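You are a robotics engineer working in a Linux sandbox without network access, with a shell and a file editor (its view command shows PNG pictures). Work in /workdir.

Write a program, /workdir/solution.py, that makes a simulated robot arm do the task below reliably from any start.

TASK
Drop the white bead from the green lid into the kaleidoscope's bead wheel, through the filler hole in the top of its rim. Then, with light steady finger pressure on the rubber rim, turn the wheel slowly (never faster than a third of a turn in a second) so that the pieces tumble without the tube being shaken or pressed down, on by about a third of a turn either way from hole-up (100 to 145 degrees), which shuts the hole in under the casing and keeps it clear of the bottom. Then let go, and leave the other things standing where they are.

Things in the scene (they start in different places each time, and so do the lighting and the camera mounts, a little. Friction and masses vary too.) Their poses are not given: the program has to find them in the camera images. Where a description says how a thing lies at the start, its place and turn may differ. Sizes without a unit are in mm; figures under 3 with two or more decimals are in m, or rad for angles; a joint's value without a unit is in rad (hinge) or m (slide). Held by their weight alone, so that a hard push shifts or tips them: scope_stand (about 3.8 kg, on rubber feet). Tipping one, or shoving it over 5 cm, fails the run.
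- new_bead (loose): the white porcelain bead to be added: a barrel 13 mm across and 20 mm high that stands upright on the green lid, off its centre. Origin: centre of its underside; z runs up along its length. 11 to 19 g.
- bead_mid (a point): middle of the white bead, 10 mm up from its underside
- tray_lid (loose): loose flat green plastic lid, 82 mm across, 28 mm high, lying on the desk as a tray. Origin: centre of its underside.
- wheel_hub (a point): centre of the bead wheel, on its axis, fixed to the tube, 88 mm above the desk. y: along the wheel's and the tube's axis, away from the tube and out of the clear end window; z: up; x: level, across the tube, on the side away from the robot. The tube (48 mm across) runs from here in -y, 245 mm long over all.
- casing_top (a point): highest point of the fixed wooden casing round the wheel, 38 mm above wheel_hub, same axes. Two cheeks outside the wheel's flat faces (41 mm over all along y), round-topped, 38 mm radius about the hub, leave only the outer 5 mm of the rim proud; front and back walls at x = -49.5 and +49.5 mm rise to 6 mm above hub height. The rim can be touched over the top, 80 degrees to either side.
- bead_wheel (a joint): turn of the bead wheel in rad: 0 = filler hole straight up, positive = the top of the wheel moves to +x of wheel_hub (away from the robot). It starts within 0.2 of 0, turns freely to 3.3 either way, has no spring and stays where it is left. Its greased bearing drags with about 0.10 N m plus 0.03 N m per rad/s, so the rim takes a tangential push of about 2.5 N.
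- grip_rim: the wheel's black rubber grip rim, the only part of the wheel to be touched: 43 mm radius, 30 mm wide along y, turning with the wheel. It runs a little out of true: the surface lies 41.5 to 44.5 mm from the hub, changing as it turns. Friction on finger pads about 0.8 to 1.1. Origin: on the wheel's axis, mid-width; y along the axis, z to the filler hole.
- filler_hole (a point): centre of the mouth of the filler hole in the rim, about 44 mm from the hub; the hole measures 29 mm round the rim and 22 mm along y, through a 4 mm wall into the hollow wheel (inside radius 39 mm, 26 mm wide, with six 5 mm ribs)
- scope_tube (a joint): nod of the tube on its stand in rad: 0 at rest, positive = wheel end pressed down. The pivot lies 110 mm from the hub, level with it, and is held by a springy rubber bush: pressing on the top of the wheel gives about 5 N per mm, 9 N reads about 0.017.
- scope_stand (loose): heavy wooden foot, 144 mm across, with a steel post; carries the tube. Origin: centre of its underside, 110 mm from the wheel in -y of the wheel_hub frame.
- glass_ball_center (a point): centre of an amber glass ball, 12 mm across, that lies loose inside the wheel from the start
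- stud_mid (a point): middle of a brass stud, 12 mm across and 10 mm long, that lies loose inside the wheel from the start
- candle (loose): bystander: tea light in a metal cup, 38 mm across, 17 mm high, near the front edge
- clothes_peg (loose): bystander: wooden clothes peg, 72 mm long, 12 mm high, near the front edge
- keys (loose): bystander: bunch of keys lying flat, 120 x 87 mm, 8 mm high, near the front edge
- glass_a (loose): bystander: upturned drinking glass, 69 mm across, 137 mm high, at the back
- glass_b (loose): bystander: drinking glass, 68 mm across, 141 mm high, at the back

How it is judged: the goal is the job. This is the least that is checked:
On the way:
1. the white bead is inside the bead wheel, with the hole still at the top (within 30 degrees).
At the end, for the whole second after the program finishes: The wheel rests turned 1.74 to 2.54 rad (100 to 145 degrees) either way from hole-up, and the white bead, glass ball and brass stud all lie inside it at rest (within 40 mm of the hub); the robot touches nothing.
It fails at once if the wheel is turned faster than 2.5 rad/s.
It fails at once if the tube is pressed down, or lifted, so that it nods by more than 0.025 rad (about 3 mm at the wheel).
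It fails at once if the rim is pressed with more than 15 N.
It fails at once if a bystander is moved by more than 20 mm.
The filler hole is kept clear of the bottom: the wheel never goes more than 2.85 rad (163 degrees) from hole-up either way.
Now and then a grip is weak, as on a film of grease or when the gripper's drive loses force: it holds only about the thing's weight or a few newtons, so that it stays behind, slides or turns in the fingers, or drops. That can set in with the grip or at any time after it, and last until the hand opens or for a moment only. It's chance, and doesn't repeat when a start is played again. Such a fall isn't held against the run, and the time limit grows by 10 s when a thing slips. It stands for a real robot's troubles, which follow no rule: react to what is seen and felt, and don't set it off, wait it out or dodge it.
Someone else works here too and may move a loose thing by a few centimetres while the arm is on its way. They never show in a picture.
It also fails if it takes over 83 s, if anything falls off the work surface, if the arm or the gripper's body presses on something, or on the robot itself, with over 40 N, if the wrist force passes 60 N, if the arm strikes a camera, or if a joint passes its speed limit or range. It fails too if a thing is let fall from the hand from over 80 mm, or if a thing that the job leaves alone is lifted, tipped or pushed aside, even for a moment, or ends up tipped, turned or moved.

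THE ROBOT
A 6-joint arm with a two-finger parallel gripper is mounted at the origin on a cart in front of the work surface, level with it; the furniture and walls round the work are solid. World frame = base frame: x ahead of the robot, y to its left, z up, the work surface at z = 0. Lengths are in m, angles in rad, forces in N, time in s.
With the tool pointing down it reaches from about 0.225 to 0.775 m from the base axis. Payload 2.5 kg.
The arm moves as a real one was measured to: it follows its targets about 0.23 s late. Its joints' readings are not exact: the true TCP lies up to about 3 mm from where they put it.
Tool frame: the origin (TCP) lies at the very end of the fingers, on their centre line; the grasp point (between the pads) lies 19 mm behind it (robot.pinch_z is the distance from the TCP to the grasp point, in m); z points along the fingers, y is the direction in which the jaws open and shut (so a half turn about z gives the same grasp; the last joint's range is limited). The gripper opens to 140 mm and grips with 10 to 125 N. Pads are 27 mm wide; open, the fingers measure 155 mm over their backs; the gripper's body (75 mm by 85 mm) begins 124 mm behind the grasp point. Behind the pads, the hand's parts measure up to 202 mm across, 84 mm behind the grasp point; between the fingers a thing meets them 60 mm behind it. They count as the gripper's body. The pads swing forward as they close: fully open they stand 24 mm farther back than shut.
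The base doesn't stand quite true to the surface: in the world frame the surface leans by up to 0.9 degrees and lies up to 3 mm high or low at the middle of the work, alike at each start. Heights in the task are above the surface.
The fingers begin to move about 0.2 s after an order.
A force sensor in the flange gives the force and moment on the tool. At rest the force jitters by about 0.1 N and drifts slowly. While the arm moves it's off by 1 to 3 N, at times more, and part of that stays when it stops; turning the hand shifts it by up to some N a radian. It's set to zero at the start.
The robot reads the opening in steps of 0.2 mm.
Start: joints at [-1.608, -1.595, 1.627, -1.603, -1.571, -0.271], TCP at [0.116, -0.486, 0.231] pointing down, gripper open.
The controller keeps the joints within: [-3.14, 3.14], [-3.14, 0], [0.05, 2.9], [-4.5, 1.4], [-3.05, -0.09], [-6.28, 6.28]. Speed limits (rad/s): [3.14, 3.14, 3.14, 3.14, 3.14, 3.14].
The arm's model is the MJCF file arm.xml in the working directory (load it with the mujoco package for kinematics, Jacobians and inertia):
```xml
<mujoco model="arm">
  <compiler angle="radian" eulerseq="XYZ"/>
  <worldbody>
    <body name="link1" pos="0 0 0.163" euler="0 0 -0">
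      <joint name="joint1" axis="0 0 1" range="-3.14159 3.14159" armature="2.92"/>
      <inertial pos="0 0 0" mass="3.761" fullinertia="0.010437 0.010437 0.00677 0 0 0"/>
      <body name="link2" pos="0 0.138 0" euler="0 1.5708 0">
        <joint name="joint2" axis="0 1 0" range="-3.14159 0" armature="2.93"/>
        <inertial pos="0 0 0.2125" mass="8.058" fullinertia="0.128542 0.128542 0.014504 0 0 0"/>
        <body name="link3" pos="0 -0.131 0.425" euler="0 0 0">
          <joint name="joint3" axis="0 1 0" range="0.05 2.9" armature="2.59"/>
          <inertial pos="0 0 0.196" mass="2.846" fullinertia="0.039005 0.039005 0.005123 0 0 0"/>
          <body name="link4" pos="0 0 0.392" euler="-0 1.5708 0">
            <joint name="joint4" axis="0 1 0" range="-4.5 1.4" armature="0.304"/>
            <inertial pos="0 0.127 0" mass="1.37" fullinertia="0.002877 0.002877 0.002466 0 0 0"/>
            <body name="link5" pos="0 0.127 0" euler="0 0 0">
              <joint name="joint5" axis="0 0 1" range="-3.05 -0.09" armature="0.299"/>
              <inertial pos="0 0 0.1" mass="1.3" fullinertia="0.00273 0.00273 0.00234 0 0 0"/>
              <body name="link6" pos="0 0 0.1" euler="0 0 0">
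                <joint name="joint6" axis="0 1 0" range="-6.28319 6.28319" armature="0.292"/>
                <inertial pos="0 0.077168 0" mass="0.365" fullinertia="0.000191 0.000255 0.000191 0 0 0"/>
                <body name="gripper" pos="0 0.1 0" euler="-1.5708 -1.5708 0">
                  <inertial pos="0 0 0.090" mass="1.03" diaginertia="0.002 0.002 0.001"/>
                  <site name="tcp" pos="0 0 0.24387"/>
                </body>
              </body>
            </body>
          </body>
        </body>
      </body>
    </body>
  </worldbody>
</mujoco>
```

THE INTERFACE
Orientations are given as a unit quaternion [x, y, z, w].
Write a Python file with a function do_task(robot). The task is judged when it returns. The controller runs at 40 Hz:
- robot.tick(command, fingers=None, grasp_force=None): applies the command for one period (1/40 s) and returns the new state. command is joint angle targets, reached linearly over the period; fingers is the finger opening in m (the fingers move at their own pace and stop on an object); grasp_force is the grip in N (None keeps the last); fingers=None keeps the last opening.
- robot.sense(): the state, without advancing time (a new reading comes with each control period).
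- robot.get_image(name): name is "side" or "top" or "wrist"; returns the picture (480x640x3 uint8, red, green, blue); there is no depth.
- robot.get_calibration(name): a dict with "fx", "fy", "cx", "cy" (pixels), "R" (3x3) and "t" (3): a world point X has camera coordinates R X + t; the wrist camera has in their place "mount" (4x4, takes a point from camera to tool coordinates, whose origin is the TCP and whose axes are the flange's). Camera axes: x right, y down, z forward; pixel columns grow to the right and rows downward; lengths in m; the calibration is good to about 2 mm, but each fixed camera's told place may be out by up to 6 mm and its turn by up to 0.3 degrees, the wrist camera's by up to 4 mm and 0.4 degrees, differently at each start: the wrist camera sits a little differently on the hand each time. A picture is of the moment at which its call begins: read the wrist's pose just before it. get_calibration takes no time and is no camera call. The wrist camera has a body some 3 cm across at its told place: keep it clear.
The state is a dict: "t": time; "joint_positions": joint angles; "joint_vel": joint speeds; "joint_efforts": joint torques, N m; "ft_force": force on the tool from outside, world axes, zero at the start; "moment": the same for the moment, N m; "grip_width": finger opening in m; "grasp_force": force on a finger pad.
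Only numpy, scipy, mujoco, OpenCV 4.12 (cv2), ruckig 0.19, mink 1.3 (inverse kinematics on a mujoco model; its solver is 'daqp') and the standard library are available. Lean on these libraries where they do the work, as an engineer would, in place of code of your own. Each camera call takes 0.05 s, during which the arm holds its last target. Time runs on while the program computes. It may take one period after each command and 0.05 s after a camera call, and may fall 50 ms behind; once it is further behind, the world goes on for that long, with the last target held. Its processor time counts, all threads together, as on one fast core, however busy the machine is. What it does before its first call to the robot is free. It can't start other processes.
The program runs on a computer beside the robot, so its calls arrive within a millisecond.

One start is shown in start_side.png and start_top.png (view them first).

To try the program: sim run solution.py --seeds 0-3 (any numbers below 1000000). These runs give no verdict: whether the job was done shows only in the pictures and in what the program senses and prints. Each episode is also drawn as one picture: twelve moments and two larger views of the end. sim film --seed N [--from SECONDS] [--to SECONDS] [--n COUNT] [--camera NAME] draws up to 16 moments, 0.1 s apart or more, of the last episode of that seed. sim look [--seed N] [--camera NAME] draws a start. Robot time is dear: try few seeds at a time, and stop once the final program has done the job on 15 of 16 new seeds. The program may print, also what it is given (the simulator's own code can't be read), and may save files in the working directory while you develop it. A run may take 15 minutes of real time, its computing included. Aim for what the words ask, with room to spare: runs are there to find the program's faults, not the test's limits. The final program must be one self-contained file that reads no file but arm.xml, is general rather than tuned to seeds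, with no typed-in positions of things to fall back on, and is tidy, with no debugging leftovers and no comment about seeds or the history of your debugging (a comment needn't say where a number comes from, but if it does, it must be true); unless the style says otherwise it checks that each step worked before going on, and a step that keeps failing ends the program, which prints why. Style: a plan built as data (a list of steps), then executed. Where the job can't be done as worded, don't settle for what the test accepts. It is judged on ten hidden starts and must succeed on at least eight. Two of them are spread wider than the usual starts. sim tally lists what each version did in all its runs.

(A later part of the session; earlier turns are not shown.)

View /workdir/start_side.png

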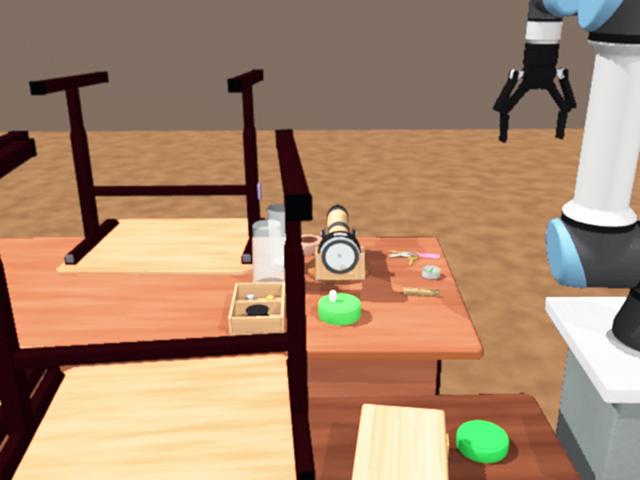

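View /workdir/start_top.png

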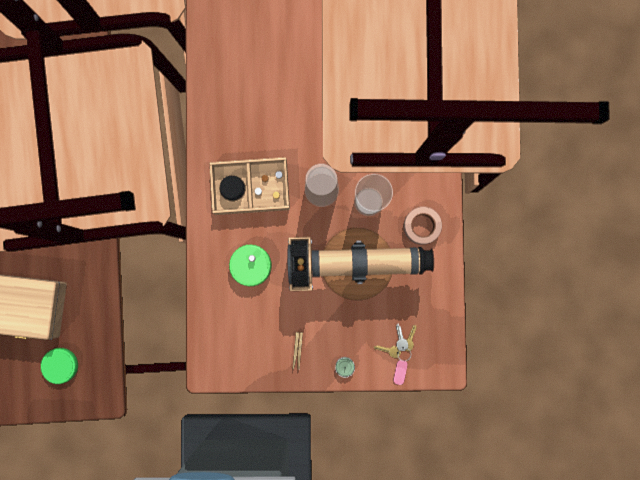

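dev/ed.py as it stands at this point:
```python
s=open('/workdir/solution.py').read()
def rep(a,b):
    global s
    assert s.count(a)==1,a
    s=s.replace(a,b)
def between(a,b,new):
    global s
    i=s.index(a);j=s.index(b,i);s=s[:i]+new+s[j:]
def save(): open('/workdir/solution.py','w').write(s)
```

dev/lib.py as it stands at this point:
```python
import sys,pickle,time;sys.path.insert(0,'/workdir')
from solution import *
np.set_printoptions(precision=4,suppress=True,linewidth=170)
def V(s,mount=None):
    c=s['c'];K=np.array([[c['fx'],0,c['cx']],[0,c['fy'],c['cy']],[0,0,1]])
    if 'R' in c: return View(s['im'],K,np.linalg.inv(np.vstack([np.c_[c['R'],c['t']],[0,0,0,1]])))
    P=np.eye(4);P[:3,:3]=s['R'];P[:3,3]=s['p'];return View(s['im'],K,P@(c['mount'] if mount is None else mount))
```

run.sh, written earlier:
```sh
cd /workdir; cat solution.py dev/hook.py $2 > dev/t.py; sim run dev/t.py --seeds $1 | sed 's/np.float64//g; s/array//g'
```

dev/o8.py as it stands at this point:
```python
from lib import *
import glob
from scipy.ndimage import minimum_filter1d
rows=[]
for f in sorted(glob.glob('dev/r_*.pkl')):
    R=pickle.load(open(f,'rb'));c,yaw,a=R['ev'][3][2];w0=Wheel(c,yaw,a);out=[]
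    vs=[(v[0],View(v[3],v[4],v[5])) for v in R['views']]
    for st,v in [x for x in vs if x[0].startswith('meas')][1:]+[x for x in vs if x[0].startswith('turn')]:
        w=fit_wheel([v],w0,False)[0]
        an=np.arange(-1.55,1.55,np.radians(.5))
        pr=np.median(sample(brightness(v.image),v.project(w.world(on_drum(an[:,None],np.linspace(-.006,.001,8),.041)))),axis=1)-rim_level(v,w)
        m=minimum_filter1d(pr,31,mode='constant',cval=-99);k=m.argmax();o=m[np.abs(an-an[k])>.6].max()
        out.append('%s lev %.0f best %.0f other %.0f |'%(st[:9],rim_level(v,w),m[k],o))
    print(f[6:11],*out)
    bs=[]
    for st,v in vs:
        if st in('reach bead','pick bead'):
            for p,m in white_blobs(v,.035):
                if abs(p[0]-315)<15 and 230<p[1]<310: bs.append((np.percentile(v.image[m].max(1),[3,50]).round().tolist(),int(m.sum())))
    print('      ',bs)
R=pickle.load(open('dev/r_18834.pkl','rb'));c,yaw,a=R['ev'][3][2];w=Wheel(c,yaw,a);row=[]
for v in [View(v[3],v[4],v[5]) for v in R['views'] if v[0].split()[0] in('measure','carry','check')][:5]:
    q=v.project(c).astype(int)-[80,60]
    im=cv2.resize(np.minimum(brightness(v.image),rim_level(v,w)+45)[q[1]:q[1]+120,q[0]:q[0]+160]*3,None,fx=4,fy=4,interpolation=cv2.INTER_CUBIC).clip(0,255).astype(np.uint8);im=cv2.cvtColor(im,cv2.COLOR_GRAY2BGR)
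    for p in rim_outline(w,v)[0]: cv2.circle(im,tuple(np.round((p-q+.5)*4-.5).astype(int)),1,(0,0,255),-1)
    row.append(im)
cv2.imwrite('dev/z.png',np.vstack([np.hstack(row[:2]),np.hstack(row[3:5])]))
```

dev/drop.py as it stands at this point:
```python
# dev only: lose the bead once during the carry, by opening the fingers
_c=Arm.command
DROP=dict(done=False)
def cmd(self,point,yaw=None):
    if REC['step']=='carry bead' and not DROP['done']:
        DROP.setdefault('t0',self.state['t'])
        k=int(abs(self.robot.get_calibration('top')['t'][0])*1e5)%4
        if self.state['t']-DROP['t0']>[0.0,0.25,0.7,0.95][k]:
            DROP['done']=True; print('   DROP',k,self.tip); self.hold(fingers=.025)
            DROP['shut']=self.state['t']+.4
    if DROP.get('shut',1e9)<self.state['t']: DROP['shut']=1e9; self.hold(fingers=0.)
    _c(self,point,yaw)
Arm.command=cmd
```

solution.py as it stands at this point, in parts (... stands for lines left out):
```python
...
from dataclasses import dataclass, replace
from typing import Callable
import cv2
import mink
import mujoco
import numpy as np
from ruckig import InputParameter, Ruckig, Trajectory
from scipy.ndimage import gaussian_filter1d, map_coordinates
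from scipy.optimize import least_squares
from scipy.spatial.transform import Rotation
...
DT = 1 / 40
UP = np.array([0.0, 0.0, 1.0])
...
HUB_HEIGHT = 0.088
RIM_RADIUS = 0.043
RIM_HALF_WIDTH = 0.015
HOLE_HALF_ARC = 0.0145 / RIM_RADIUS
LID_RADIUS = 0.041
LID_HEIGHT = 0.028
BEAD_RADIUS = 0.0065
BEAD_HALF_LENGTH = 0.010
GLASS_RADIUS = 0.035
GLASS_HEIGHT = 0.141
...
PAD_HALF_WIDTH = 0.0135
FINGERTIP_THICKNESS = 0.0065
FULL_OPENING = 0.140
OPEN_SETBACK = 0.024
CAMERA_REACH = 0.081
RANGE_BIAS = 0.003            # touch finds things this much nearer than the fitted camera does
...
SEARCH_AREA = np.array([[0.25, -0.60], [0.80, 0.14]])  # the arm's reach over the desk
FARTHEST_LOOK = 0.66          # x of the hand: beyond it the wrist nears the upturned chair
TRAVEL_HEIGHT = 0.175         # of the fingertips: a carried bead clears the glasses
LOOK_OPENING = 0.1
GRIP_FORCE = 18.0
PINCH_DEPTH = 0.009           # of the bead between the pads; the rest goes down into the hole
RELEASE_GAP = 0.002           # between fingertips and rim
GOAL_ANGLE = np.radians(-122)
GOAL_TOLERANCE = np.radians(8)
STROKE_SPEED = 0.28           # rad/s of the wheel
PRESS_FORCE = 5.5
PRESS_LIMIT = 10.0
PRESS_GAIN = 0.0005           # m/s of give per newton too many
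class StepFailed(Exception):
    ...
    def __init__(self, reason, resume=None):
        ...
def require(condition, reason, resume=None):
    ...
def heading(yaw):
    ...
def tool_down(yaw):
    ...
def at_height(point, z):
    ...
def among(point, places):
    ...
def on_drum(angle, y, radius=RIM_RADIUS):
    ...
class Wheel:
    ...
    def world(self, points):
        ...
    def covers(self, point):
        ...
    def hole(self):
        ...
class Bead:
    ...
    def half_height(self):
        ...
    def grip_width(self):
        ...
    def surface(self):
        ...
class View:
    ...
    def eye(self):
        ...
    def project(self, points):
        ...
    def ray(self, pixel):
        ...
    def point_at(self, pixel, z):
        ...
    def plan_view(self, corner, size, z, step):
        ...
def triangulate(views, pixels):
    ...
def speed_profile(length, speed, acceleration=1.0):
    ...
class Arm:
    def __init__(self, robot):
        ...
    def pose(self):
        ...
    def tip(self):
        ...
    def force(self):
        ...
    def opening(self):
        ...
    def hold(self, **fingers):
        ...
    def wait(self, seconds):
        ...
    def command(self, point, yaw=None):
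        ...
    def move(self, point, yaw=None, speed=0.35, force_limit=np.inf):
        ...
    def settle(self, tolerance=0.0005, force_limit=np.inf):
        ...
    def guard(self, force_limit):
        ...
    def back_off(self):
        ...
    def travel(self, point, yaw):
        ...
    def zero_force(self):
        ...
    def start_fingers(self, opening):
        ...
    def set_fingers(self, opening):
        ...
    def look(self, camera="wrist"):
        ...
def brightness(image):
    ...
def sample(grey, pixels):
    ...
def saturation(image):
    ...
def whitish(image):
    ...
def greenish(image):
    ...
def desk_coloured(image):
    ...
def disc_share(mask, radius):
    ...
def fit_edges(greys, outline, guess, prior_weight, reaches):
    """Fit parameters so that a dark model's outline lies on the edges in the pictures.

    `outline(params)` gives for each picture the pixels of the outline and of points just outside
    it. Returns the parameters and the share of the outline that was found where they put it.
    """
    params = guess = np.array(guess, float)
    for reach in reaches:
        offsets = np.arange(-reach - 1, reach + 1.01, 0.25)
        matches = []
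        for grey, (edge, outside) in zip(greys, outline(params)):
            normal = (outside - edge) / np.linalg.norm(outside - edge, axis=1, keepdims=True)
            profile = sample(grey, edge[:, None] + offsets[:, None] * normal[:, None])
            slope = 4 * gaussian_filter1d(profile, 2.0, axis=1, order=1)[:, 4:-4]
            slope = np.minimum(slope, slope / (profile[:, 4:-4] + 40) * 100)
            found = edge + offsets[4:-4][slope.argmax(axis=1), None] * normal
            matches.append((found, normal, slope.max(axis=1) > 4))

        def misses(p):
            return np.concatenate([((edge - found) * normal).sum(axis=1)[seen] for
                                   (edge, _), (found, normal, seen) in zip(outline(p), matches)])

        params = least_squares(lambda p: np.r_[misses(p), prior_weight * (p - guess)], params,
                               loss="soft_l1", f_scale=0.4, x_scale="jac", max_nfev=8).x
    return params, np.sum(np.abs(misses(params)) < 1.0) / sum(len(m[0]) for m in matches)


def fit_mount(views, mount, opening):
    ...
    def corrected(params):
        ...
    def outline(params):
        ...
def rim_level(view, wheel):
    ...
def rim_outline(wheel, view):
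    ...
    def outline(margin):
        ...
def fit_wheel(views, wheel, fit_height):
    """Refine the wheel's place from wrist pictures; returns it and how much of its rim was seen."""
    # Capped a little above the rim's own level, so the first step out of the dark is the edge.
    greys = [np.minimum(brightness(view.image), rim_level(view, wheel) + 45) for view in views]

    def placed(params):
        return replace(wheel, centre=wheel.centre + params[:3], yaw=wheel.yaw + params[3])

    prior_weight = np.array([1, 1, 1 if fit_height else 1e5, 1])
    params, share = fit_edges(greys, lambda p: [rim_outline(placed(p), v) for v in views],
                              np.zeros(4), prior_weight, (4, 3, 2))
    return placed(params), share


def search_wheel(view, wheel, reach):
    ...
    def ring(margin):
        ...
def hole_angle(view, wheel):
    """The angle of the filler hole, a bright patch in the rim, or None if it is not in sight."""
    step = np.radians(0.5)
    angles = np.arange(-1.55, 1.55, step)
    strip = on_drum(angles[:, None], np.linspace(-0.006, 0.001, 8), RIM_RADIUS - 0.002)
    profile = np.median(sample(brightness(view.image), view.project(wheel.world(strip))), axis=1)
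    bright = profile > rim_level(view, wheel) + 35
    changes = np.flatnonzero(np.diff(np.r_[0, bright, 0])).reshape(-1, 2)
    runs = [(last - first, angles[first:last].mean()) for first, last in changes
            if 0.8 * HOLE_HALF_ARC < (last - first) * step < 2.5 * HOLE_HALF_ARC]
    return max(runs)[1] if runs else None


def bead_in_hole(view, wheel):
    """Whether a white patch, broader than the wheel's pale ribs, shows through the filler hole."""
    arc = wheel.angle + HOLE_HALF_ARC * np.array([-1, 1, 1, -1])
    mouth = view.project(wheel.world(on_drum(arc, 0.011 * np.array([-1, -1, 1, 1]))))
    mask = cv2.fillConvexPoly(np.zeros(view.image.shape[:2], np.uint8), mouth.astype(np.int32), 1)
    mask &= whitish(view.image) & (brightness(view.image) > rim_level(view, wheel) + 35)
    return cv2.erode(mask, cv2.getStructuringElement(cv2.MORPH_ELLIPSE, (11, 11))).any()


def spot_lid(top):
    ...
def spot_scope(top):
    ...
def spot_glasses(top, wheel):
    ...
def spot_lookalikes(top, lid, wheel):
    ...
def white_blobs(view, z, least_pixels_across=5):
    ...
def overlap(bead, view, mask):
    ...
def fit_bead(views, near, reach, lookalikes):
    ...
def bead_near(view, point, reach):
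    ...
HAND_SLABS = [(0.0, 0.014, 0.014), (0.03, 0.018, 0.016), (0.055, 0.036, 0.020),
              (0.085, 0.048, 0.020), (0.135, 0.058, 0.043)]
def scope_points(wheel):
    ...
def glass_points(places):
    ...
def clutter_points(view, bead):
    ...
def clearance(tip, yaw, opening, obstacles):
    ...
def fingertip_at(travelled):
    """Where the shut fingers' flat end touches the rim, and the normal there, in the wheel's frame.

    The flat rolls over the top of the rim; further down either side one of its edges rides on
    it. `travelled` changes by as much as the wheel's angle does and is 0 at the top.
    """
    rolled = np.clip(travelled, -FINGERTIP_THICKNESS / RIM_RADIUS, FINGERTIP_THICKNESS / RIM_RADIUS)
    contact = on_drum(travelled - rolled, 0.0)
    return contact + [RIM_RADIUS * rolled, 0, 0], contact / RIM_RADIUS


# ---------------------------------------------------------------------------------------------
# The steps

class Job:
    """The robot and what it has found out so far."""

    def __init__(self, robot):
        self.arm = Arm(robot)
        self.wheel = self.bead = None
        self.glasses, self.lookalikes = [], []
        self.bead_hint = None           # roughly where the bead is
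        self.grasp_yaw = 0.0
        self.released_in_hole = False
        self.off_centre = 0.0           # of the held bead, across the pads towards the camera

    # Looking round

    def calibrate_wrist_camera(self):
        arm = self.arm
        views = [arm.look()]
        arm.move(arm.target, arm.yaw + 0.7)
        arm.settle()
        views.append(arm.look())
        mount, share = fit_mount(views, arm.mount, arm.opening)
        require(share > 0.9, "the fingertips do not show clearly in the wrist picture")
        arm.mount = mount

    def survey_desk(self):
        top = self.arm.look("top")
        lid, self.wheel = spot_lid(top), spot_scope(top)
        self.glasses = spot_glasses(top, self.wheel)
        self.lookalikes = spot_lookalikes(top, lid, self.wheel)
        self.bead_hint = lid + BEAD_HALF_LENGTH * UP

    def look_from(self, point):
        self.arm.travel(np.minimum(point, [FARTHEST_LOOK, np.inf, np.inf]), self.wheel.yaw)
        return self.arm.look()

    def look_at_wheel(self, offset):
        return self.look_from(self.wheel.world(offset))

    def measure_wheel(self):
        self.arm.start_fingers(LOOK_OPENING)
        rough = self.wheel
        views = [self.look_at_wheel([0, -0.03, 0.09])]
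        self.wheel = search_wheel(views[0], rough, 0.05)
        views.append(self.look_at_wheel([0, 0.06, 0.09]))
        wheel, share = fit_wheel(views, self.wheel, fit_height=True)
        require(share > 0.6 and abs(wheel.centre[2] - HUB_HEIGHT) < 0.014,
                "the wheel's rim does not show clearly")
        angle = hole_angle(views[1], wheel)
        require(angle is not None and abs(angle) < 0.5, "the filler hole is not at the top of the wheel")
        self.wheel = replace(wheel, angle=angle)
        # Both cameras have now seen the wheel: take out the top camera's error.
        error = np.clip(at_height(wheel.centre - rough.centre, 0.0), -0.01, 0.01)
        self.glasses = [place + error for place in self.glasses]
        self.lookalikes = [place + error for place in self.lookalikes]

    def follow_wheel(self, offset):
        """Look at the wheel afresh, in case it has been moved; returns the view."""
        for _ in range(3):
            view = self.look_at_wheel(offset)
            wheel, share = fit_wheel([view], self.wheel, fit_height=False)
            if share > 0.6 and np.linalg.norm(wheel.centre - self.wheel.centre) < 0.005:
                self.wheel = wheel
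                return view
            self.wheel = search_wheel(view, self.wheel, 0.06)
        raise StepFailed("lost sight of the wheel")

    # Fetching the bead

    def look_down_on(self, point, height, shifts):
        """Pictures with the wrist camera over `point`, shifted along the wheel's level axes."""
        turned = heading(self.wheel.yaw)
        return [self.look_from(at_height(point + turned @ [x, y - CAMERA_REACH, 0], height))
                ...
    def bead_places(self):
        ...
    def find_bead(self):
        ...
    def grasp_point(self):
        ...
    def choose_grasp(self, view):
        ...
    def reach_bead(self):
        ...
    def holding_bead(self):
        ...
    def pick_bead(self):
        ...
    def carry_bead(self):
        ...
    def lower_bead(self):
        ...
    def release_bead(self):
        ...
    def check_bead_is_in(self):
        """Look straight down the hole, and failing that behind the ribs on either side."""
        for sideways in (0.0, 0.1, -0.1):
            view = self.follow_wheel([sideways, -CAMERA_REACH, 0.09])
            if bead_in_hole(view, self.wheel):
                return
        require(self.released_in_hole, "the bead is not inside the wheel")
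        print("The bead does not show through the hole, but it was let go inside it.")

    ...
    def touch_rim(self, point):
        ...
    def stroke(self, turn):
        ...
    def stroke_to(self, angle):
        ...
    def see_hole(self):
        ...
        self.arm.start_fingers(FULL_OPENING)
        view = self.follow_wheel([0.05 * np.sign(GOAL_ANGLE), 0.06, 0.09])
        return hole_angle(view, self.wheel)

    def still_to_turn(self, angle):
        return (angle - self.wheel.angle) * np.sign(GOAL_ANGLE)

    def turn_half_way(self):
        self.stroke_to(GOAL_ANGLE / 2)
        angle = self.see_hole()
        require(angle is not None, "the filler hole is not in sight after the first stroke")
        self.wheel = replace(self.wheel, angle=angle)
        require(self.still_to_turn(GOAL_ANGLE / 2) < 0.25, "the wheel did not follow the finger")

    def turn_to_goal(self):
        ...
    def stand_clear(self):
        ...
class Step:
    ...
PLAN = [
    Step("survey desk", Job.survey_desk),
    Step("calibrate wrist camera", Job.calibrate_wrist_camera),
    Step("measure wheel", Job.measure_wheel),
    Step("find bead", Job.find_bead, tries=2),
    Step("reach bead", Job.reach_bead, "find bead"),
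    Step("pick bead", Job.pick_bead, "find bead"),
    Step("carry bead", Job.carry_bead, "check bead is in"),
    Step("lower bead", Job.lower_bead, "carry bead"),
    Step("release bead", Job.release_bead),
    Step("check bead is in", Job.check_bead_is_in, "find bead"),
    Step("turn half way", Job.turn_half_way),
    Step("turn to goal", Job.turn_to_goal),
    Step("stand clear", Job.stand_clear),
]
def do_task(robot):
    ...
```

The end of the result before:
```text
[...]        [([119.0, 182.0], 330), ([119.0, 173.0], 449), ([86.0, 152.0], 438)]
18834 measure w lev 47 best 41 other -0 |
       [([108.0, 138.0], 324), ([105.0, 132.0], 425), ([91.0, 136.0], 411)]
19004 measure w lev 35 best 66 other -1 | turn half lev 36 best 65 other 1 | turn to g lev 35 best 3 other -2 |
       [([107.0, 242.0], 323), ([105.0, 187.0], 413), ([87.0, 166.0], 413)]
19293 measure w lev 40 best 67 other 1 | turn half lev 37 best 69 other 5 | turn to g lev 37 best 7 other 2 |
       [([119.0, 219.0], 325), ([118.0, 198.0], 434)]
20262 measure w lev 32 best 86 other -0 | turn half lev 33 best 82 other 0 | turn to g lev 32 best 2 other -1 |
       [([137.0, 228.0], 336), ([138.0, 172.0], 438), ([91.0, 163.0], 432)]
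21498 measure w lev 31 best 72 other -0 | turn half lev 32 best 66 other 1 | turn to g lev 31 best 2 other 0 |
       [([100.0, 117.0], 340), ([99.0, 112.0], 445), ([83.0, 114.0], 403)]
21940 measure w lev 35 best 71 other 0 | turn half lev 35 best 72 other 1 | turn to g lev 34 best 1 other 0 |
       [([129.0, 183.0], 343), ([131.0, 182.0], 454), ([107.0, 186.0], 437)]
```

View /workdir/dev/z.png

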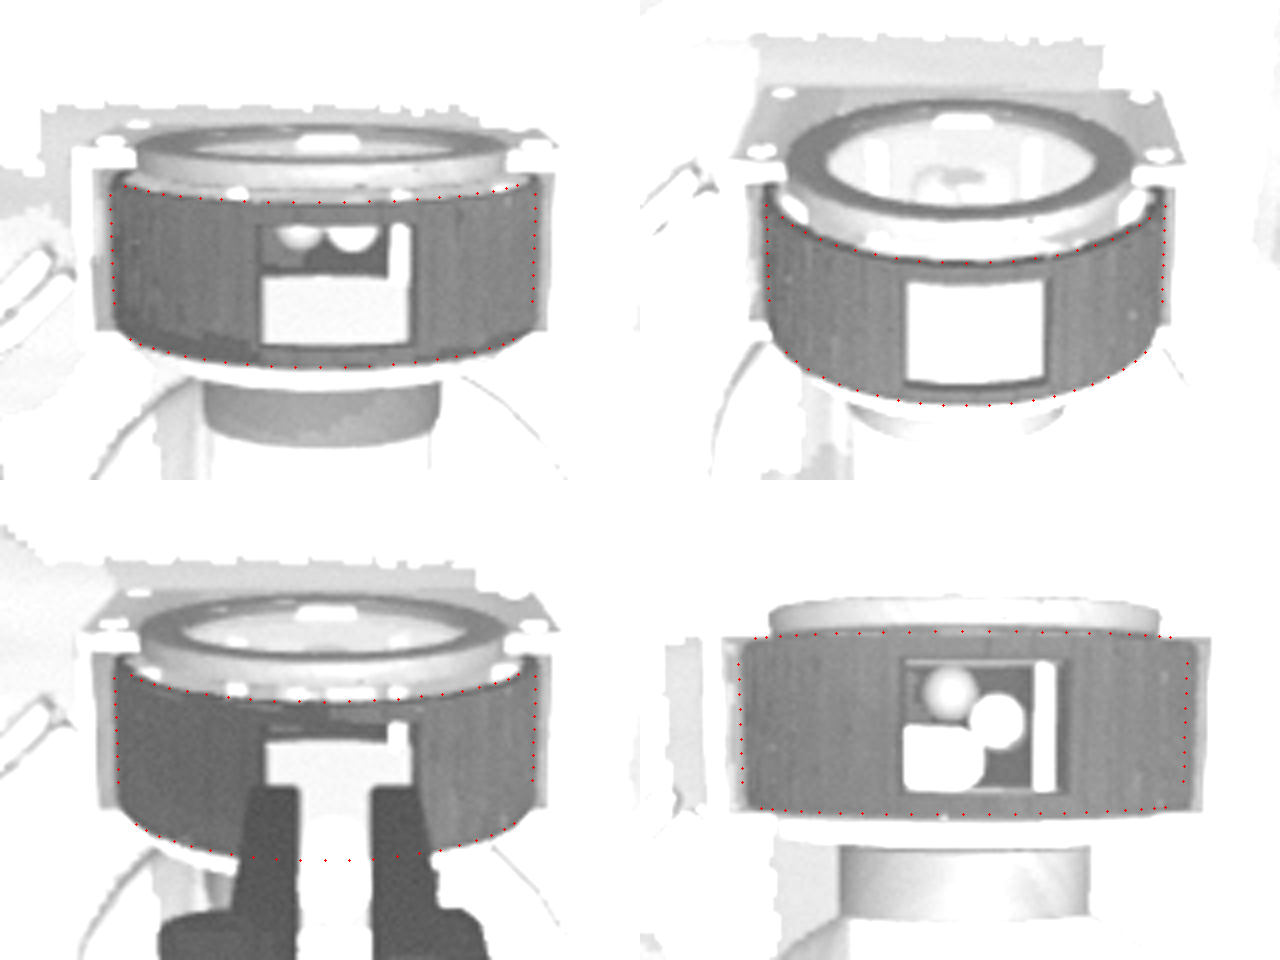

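```bash
cd /workdir/dev; python3 - <<'E'
from ed import *
rep("rim_level(view, wheel) + 45)","rim_level(view, wheel) + 32)")
rep("slope.max(axis=1) > 4","slope.max(axis=1) > 3")
rep("np.abs(misses(params)) < 1.0","np.abs(misses(params)) < 1.2")
rep("bright = profile > rim_level(view, wheel) + 35","bright = profile > rim_level(view, wheel) + 22")
rep("> rim_level(view, wheel) + 35)","> rim_level(view, wheel) + 25)")
rep("require(share > 0.6 and abs(wheel","require(share > 0.5 and abs(wheel")
between("        for _ in range(3):\n            view = self.look_at_wheel(offset)","    # Fetching",'''        for _ in range(3):
            view = self.look_at_wheel(offset)
            here, share = fit_wheel([view], self.wheel, fit_height=False)
            found = search_wheel(view, self.wheel, 0.06)
            there, share_there = fit_wheel([view], found, fit_height=False)
            if share_there > max(share + 0.1, 0.5):
                here, share = there, share_there
            if share > 0.5:
                shift, self.wheel = np.linalg.norm(here.centre - self.wheel.centre), here
                if shift < 0.005:
                    return view
        raise StepFailed("lost sight of the wheel")

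''')
rep("""            view = self.follow_wheel([sideways, -CAMERA_REACH, 0.09])
            if bead_in_hole(view, self.wheel):""","""            if bead_in_hole(self.look_at_wheel([sideways, -CAMERA_REACH, 0.09]), self.wheel):""")
rep("""    def turn_half_way(self):
""","""    def turn_half_way(self):
        self.follow_wheel([0.02, -0.02, 0.09])
""")
save()
E
cd ..; cat > dev/o9.py <<'E'
from lib import *
import glob
for f in sorted(glob.glob('dev/r_*.pkl')):
    R=pickle.load(open(f,'rb'));c,yaw,a=R['ev'][3][2];w0=Wheel(c,yaw,a)
    vs=[(v[0],View(v[3],v[4],v[5])) for v in R['views']]
    w,s=fit_wheel([v for n,v in vs if n.startswith('meas')],w0,True);w.angle=a
    out=[]
    for n,v in vs:
        if n.split()[0] in('carry','turn'):
            s1=fit_wheel([v],w,False)[1]
            off=replace(w,centre=w.centre+[.025,-.02,0],yaw=w.yaw+.08)
            b,s3=fit_wheel([v],search_wheel(v,off,.06),False)
            out.append('%.2f/%.2f,%.2f,%.2f/%.2f %.1fmm'%(s1,*[fit_wheel([v],replace(w,centre=w.centre+d),False)[1] for d in ([.025,-.02,0],[.015,0,0],[0,.012,0])],s3,1000*np.linalg.norm(b.centre-w.centre)))
    print(f[6:11],round(s,2),((w.centre-c)*1000).round(1),out,[bead_in_hole(v,w) for n,v in vs if n.startswith('check')])
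E
python3 dev/o9.py; time bash dev/run.sh 3,4,9,11 dev/drop.py | grep -v fit_wheel
```

```text
18060 0.92 [-0.  -0.  -0.3] ['0.87/0.15,0.08,0.47/0.87 0.3mm', '0.98/0.18,0.40,0.37/0.93 1.0mm', '0.98/0.05,0.05,0.38/0.98 1.7mm'] [np.True_]
18798 0.97 [-0.  -0.1 -0.5] ['0.85/0.23,0.07,0.43/0.85 0.2mm', '0.98/0.17,0.40,0.40/0.98 1.0mm', '0.98/0.10,0.38,0.40/0.98 2.0mm'] [np.True_]
18834 0.75 [-0.1 -0.1 -0.2] ['0.85/0.13,0.13,0.43/0.85 0.3mm', '0.83/0.15,0.02,0.38/0.83 0.3mm'] [np.True_, np.True_, np.True_]
19004 0.89 [ 0.  -0.  -0.2] ['0.85/0.20,0.35,0.43/0.85 0.1mm', '0.97/0.07,0.40,0.35/0.97 0.8mm', '0.93/0.07,0.33,0.38/0.93 1.8mm'] [np.True_]
19293 0.86 [-0.3 -0.1 -0.8] ['1.00/0.17,0.00,0.43/1.00 0.6mm', '0.55/0.17,0.22,0.25/0.53 1.6mm', '0.55/0.07,0.23,0.27/0.57 1.8mm'] [np.True_]
20262 0.83 [-0.  -0.1 -0.3] ['0.87/0.17,0.33,0.43/0.88 0.3mm', '0.97/0.20,0.43,0.37/0.97 1.1mm', '0.98/0.07,0.00,0.37/0.98 1.7mm'] [np.True_]
21498 0.89 [ 0.  -0.1 -0.3] ['0.85/0.15,0.35,0.50/0.85 0.1mm', '0.93/0.03,0.38,0.37/0.88 1.1mm', '0.97/0.05,0.13,0.33/0.95 2.0mm'] [np.False_, np.True_]
21940 0.92 [ 0.  -0.1 -0.3] ['0.85/0.27,0.33,0.45/0.85 0.2mm', '0.95/0.13,0.37,0.37/0.93 1.1mm', '0.98/0.17,0.10,0.37/0.97 2.0mm'] [np.True_]
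seed 3: ran (68.25 s, 0.9 s of it while the program computed)
  peaks (forces smoothed over 0.04 s; joint_speed as a share of its limit): {'wrist_N': 7.82, 'joint_speed': 0.46}
  printed:
    tag 19202
    0.0 survey desk
    0.0 calibrate wrist camera
          fit_mount (([ 0.001 , -0.0012, -0.0001]), (0.0848379270706348), (1.0))
    1.4 measure wheel
          hole_angle 0.03388629618483607
    5.1 find bead
          fit_bead Bead(centre=([0.4805, 0.0006, 0.034 ]), lying_yaw=None)
    7.5 reach bead
          bead_near [0.48   0.0009 0.034 ]
    10.6 pick bead
          bead_near [0.48   0.0009 0.034 ]
          bead_near [0.4801 0.0009 0.047 ]
          held 4.90046126907618e-06 0.010492 yaw 0.0
    11.6 carry bead
       DROP 2 [0.4812 0.0006 0.1166]
    14.0 s, carry bead: the bead slipped out on the way
    14.0 check bead is in
          bead_in_hole False
          bead_in_hole False
          bead_in_hole False
    18.1 s, check bead is in: the bead is not inside the wheel
    18.1 find bead
          fit_bead Bead(centre=([0.4925, 0.0153, 0.0303]), lying_yaw=(0.9424777960769379))
    20.9 reach bead
          bead_near [0.4915 0.0151 0.0303]
    24.6 pick bead
          bead_near [0.4914 0.015  0.0303]
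          bead_near None
    25.6 s, pick bead: the bead stayed behind
    25.6 find bead
          fit_bead Bead(centre=([0.4922, 0.0153, 0.0299]), lying_yaw=(0.8377580409572782))
    29.2 reach bead
          bead_near [0.4916 0.015  0.0299]
    32.9 pick bead
          bead_near [0.4915 0.0151 0.0299]
          bead_near [0.4915 0.015  0.0429]
          held 0.00011185876540927936 0.017811999999999998 yaw 46.940941460492546
    33.9 carry bead
    36.3 lower bead
    40.3 release bead
    41.1 check bead is in
          bead_in_hole True
    42.8 turn half way
          touch 0.28
          hole_angle -0.9958579624918066
    54.7 turn to goal
          touch 0.67
          hole_angle None
    66.2 stand clear
    Done: bead in the wheel, wheel turned about -122 degrees.
seed 4: ran (58.69 s, 0.79 s of it while the program computed)
  peaks (forces smoothed over 0.04 s; joint_speed as a share of its limit): {'wrist_N': 8.31, 'joint_speed': 0.41}
  printed:
    tag 18805
    0.0 survey desk
    0.0 calibrate wrist camera
          fit_mount (([ 0.0005, -0.0011, -0.005 ]), (-0.14698229349697975), (1.0))
    1.4 measure wheel
          hole_angle 0.025159649924864524
    5.1 find bead
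          fit_bead Bead(centre=([ 0.4819, -0.0692,  0.0355]), lying_yaw=None)
    7.5 reach bead
          bead_near [ 0.4812 -0.0689  0.0355]
    10.5 pick bead
          bead_near [ 0.4812 -0.0689  0.0355]
          bead_near [ 0.4814 -0.0691  0.0485]
          held -0.00010756532707952849 0.010735999999999999 yaw 0.0
    11.6 carry bead
       DROP 1 [ 0.4811 -0.0689  0.0522]
    13.8 s, carry bead: the bead slipped out on the way
    13.8 check bead is in
          bead_in_hole False
          bead_in_hole False
          bead_in_hole False
    17.9 s, check bead is in: the bead is not inside the wheel
    17.9 find bead
          fit_bead Bead(centre=([ 0.4824, -0.0699,  0.0346]), lying_yaw=None)
    20.4 reach bead
          bead_near [ 0.4818 -0.0699  0.0346]
    23.4 pick bead
          bead_near [ 0.4818 -0.07    0.0346]
          bead_near [ 0.4819 -0.07    0.0475]
          held -4.9865646565823184e-05 0.011224 yaw 0.0
    24.5 carry bead
    26.6 lower bead
    30.5 release bead
    31.2 check bead is in
          bead_in_hole True
    33.0 turn half way
          touch -0.79
          hole_angle -0.9914946393618211
    45.1 turn to goal
          touch 0.01
          hole_angle None
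    56.7 stand clear
    Done: bead in the wheel, wheel turned about -122 degrees.
seed 9: ran (59.68 s, 0.73 s of it while the program computed)
  peaks (forces smoothed over 0.04 s; joint_speed as a share of its limit): {'wrist_N': 8.63, 'joint_speed': 0.43}
  printed:
    tag 18834
    0.0 survey desk
    0.0 calibrate wrist camera
          fit_mount (([ 0.0008, -0.0029, -0.001 ]), (-0.182154234489218), (1.0))
    1.4 measure wheel
          hole_angle 0.0469762655747934
    5.3 find bead
          fit_bead Bead(centre=([ 0.4141, -0.11  ,  0.0348]), lying_yaw=None)
    8.1 reach bead
          bead_near [ 0.4131 -0.1107  0.0348]
    11.0 pick bead
          bead_near [ 0.4129 -0.111   0.0348]
          bead_near [ 0.4131 -0.1109  0.0478]
          held -8.326329386679484e-05 0.010492 yaw 0.0
    12.1 carry bead
       DROP 2 [ 0.4142 -0.1115  0.1234]
    14.4 s, carry bead: the bead slipped out on the way
    14.4 check bead is in
          bead_in_hole False
          bead_in_hole False
          bead_in_hole False
    18.3 s, check bead is in: the bead is not inside the wheel
    18.3 find bead
          fit_bead Bead(centre=([ 0.4392, -0.1341,  0.0304]), lying_yaw=(-0.7330382858376184))
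    20.7 reach bead
          bead_near [ 0.4388 -0.1347  0.0304]
    24.3 pick bead
          bead_near [ 0.4384 -0.1348  0.0304]
          bead_near [ 0.4386 -0.1349  0.0434]
          held -0.0003683919466905644 0.017811999999999998 yaw -47.471872275976764
    25.4 carry bead
    27.7 lower bead
    31.6 release bead
    32.4 check bead is in
          bead_in_hole True
    34.1 turn half way
          touch -0.3
          hole_angle -1.0045846087517782
    46.2 turn to goal
          touch 0.53
          hole_angle None
    57.7 stand clear
    Done: bead in the wheel, wheel turned about -122 degrees.
seed 11: ran (58.45 s, 0.75 s of it while the program computed)
  peaks (forces smoothed over 0.04 s; joint_speed as a share of its limit): {'wrist_N': 8.03, 'joint_speed': 0.41}
  printed:
    tag 20325
    0.0 survey desk
    0.0 calibrate wrist camera
          fit_mount (([ 0.0043, -0.0029, -0.0031]), (0.06278282101209985), (1.0))
    1.4 measure wheel
          hole_angle -0.03156355076495054
    5.0 find bead
          fit_bead Bead(centre=([ 0.5927, -0.0998,  0.0371]), lying_yaw=None)
    7.3 reach bead
          bead_near [ 0.5912 -0.0991  0.0371]
    10.5 pick bead
          bead_near [ 0.591  -0.0992  0.0371]
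          bead_near [ 0.5912 -0.0992  0.0501]
          held -3.864439489061143e-05 0.010248 yaw 0.0
    11.5 carry bead
       DROP 1 [ 0.5911 -0.0991  0.0538]
    13.7 s, carry bead: the bead slipped out on the way
    13.7 check bead is in
          bead_in_hole False
          bead_in_hole False
          bead_in_hole False
    17.9 s, check bead is in: the bead is not inside the wheel
    17.9 find bead
          fit_bead Bead(centre=([ 0.5926, -0.1   ,  0.036 ]), lying_yaw=None)
    20.6 reach bead
          bead_near [ 0.5914 -0.0999  0.036 ]
    23.5 pick bead
          bead_near [ 0.5912 -0.1     0.036 ]
          bead_near [ 0.5914 -0.1     0.049 ]
          held -9.965659096605223e-05 0.010492 yaw 0.0
    24.6 carry bead
    26.8 lower bead
    30.6 release bead
    31.4 check bead is in
          bead_in_hole True
    33.1 turn half way
          touch -0.25
          hole_angle -0.9871313162318351
    44.8 turn to goal
          touch 0.04
          hole_angle None
    56.5 stand clear
    Done: bead in the wheel, wheel turned about -122 degrees.
seed 3 drawn, picture: /workdir/pics/film_16_3.png
seed 4 drawn, picture: /workdir/pics/film_16_4.png
seed 9 drawn, picture: /workdir/pics/film_16_9.png
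seed 11 drawn, picture: /workdir/pics/film_16_11.png
4 run

real	4m2.310s
user	0m0.046s
sys	0m0.015s
```

```bash
cd /workdir; cat > dev/o10.py <<'E'
from lib import *
R=pickle.load(open(f'dev/r_19202.pkl','rb'));row=[]
for v in R['views']:
    if v[0]=='pick bead' and v[1]>20:
        im=v[3];print(v[1],v[7],[(p,m.sum()) for p,m in white_blobs(View(*v[3:6]),.04)])
        row.append(np.vstack([cv2.resize(x[240:330,270:360],None,fx=4,fy=4) for x in (im[...,::-1],np.repeat(whitish(im)[...,None],3,2).astype(np.uint8)*255)]))
cv2.imwrite('dev/z.png',np.hstack(row))
L=R['log'];print(L[(L[:,0]>24.6)&(L[:,0]<25.8)][::3][:,[0,6,9,10,11]])
E
python3 dev/o10.py; sed -i 's/\[0.0,0.25,0.7,0.95\]/[1.15,1.3,1.4,1.5]/' dev/drop.py; bash dev/run.sh 5,12,6,13 dev/drop.py | grep -v fit_wheel
```

View /workdir/dev/z.png

```text
24.6 0.040015999999999996 [(array([314.9496, 279.9689]), np.int64(675))]
25.65 0.0 [(array([  5.2602, 369.1939]), np.int64(392))]
32.85 0.040015999999999996 [(array([315.163 , 279.8904]), np.int64(675)), (array([  8.1199, 410.1417]), np.int64(734))]
33.9 0.017811999999999998 [(array([315.0575, 280.0249]), np.int64(643))]
[[24.675   0.0305  0.0308  0.04    0.    ]
 [24.75    0.0304  0.2638  0.04    0.    ]
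 [24.825   0.0304  0.0809  0.04    0.    ]
 [24.9     0.0303  0.1787  0.03    0.    ]
 [24.975   0.0304  2.0816  0.0176 18.314 ]
 [25.05    0.0304  1.7318  0.0176 18.2881]
 [25.125   0.0304  1.5312  0.0176 18.2888]
 [25.2     0.0304  0.4691  0.0181 14.7343]
 [25.275   0.0308 -0.2955  0.0198  1.1313]
 [25.35    0.0325 -0.4756  0.0198  0.0592]
 [25.425   0.0356 -0.1265  0.0102  0.    ]
 [25.5     0.0391 -0.3159  0.      0.    ]
 [25.575   0.0418 -0.1743  0.      0.    ]
 [25.65    0.0434  0.0013  0.      0.    ]
 [25.775   0.0446  0.0684  0.      0.    ]]
seed 5: ran (61.23 s, 0.68 s of it while the program computed)
  peaks (forces smoothed over 0.04 s; joint_speed as a share of its limit): {'wrist_N': 8.16, 'joint_speed': 0.54}
  printed:
    tag 19004
    0.0 survey desk
    0.0 calibrate wrist camera
          fit_mount (([-0.0016, -0.0024, -0.0032]), (0.3433496984766331), (1.0))
    1.3 measure wheel
          hole_angle -0.022836904504978994
    4.9 find bead
          fit_bead Bead(centre=([ 0.4576, -0.0411,  0.0333]), lying_yaw=None)
    7.4 reach bead
          bead_near [ 0.457  -0.0414  0.0333]
    10.6 pick bead
          bead_near [ 0.457  -0.0413  0.0333]
          bead_near [ 0.4571 -0.0414  0.0463]
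          held 6.325079164389954e-05 0.010735999999999999 yaw 0.0
    11.7 carry bead
       DROP 0 [ 0.4577 -0.0441  0.1731]
    14.2 s, carry bead: the bead slipped out on the way
    14.2 check bead is in
          bead_in_hole False
          bead_in_hole False
          bead_in_hole False
    18.3 s, check bead is in: the bead is not inside the wheel
    18.3 find bead
          fit_bead Bead(centre=([ 0.4708, -0.1027,  0.0024]), lying_yaw=(-1.361356816555577))
    21.2 reach bead
          bead_near [ 0.4701 -0.104   0.0024]
    25.6 pick bead
          bead_near [ 0.4699 -0.1039  0.0024]
          bead_near [ 0.47   -0.1041  0.0154]
          held 0.00021733289554180286 0.017811999999999998 yaw 107.52876437958606
    26.7 carry bead
    29.7 lower bead
    33.5 release bead
    34.3 check bead is in
          bead_in_hole True
    36.0 turn half way
          touch 0.42
          hole_angle -1.008947931881764
    47.7 turn to goal
          touch 0.29
          hole_angle None
    59.2 stand clear
    Done: bead in the wheel, wheel turned about -122 degrees.
seed 12: ran (25.98 s, 0.28 s of it while the program computed)
  peaks (forces smoothed over 0.04 s; joint_speed as a share of its limit): {'wrist_N': 1.25, 'joint_speed': 0.41}
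  printed:
    tag 21940
    0.0 survey desk
    0.0 calibrate wrist camera
          fit_mount (([ 0.0001, -0.0008,  0.001 ]), (0.11939611647653392), (1.0))
    1.2 measure wheel
          hole_angle 0.0469762655747934
    4.9 find bead
          fit_bead Bead(centre=([ 0.5458, -0.0233,  0.0346]), lying_yaw=None)
    7.6 reach bead
          bead_near [ 0.5455 -0.0234  0.0346]
    10.5 pick bead
          bead_near [ 0.5455 -0.0235  0.0346]
          bead_near [ 0.5454 -0.0234  0.0476]
          held 4.242170377713005e-05 0.010492 yaw 0.0
    11.6 carry bead
       DROP 0 [ 0.5453 -0.025   0.1727]
    14.2 s, carry bead: the bead slipped out on the way
    14.2 check bead is in
          bead_in_hole False
          bead_in_hole False
          bead_in_hole False
    18.2 s, check bead is in: the bead is not inside the wheel
    18.2 find bead
          fit_bead Bead(centre=([ 0.5162, -0.1126,  0.0035]), lying_yaw=(1.0471975511965976))
    21.3 s, find bead: there is no room for the hand round the bead
    21.3 find bead
          fit_bead Bead(centre=([ 0.5174, -0.1129,  0.003 ]), lying_yaw=(1.0471975511965976))
    24.1 s, find bead: there is no room for the hand round the bead
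    Giving up: 'find bead' failed 2 times.
seed 6: ran (40.18 s, 0.57 s of it while the program computed)
  peaks (forces smoothed over 0.04 s; joint_speed as a share of its limit): {'wrist_N': 7.5, 'joint_speed': 0.41}
  printed:
    tag 22331
    0.0 survey desk
    0.0 calibrate wrist camera
          fit_mount (([ 0.0014, -0.0022,  0.0012]), (-0.17183661749542162), (1.0))
    1.3 measure wheel
          hole_angle -0.04901684328489364
    4.9 find bead
          fit_bead Bead(centre=([ 0.4465, -0.0631,  0.0348]), lying_yaw=None)
    7.4 reach bead
          bead_near [ 0.4458 -0.063   0.0348]
    10.5 pick bead
          bead_near [ 0.4458 -0.063   0.0348]
          bead_near [ 0.4459 -0.063   0.0478]
          held 9.522646682535939e-05 0.010248 yaw 0.0
    11.5 carry bead
       DROP 3 [ 0.4703 -0.1129  0.1753]
    13.7 s, carry bead: the bead slipped out on the way
    13.7 check bead is in
          bead_in_hole True
    14.9 turn half way
          touch 0.41
          hole_angle -1.0002212856217922
    26.5 turn to goal
          touch 0.55
          hole_angle None
    38.1 stand clear
    Done: bead in the wheel, wheel turned about -122 degrees.
seed 13: ran (39.92 s, 0.67 s of it while the program computed)
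  peaks (forces smoothed over 0.04 s; joint_speed as a share of its limit): {'wrist_N': 7.93, 'joint_speed': 0.41}
  printed:
    tag 17902
    0.0 survey desk
    0.0 calibrate wrist camera
          fit_mount (([ 0.0009, -0.0035, -0.0003]), (0.03521299920384138), (1.0))
    1.3 measure wheel
          hole_angle -0.07519678206480829
    5.0 find bead
          fit_bead Bead(centre=([ 0.4974, -0.1122,  0.0332]), lying_yaw=None)
    7.3 reach bead
          bead_near [ 0.4962 -0.1128  0.0332]
    10.5 pick bead
          bead_near [ 0.496  -0.1132  0.0332]
          bead_near [ 0.4962 -0.113   0.0462]
          held -0.0001596703515061471 0.010735999999999999 yaw 0.0
    11.5 carry bead
       DROP 2 [ 0.4848 -0.1384  0.1747]
    13.6 s, carry bead: the bead slipped out on the way
    13.6 check bead is in
          bead_in_hole True
    14.9 turn half way
          touch 0.54
          hole_angle -1.0002212856217922
    26.3 turn to goal
          touch 0.74
          hole_angle None
    37.8 stand clear
    Done: bead in the wheel, wheel turned about -122 degrees.
seed 5 drawn, picture: /workdir/pics/film_20_5.png
seed 6 drawn, picture: /workdir/pics/film_20_6.png
seed 12 drawn, picture: /workdir/pics/film_20_12.png
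seed 13 drawn, picture: /workdir/pics/film_20_13.png
4 run
```

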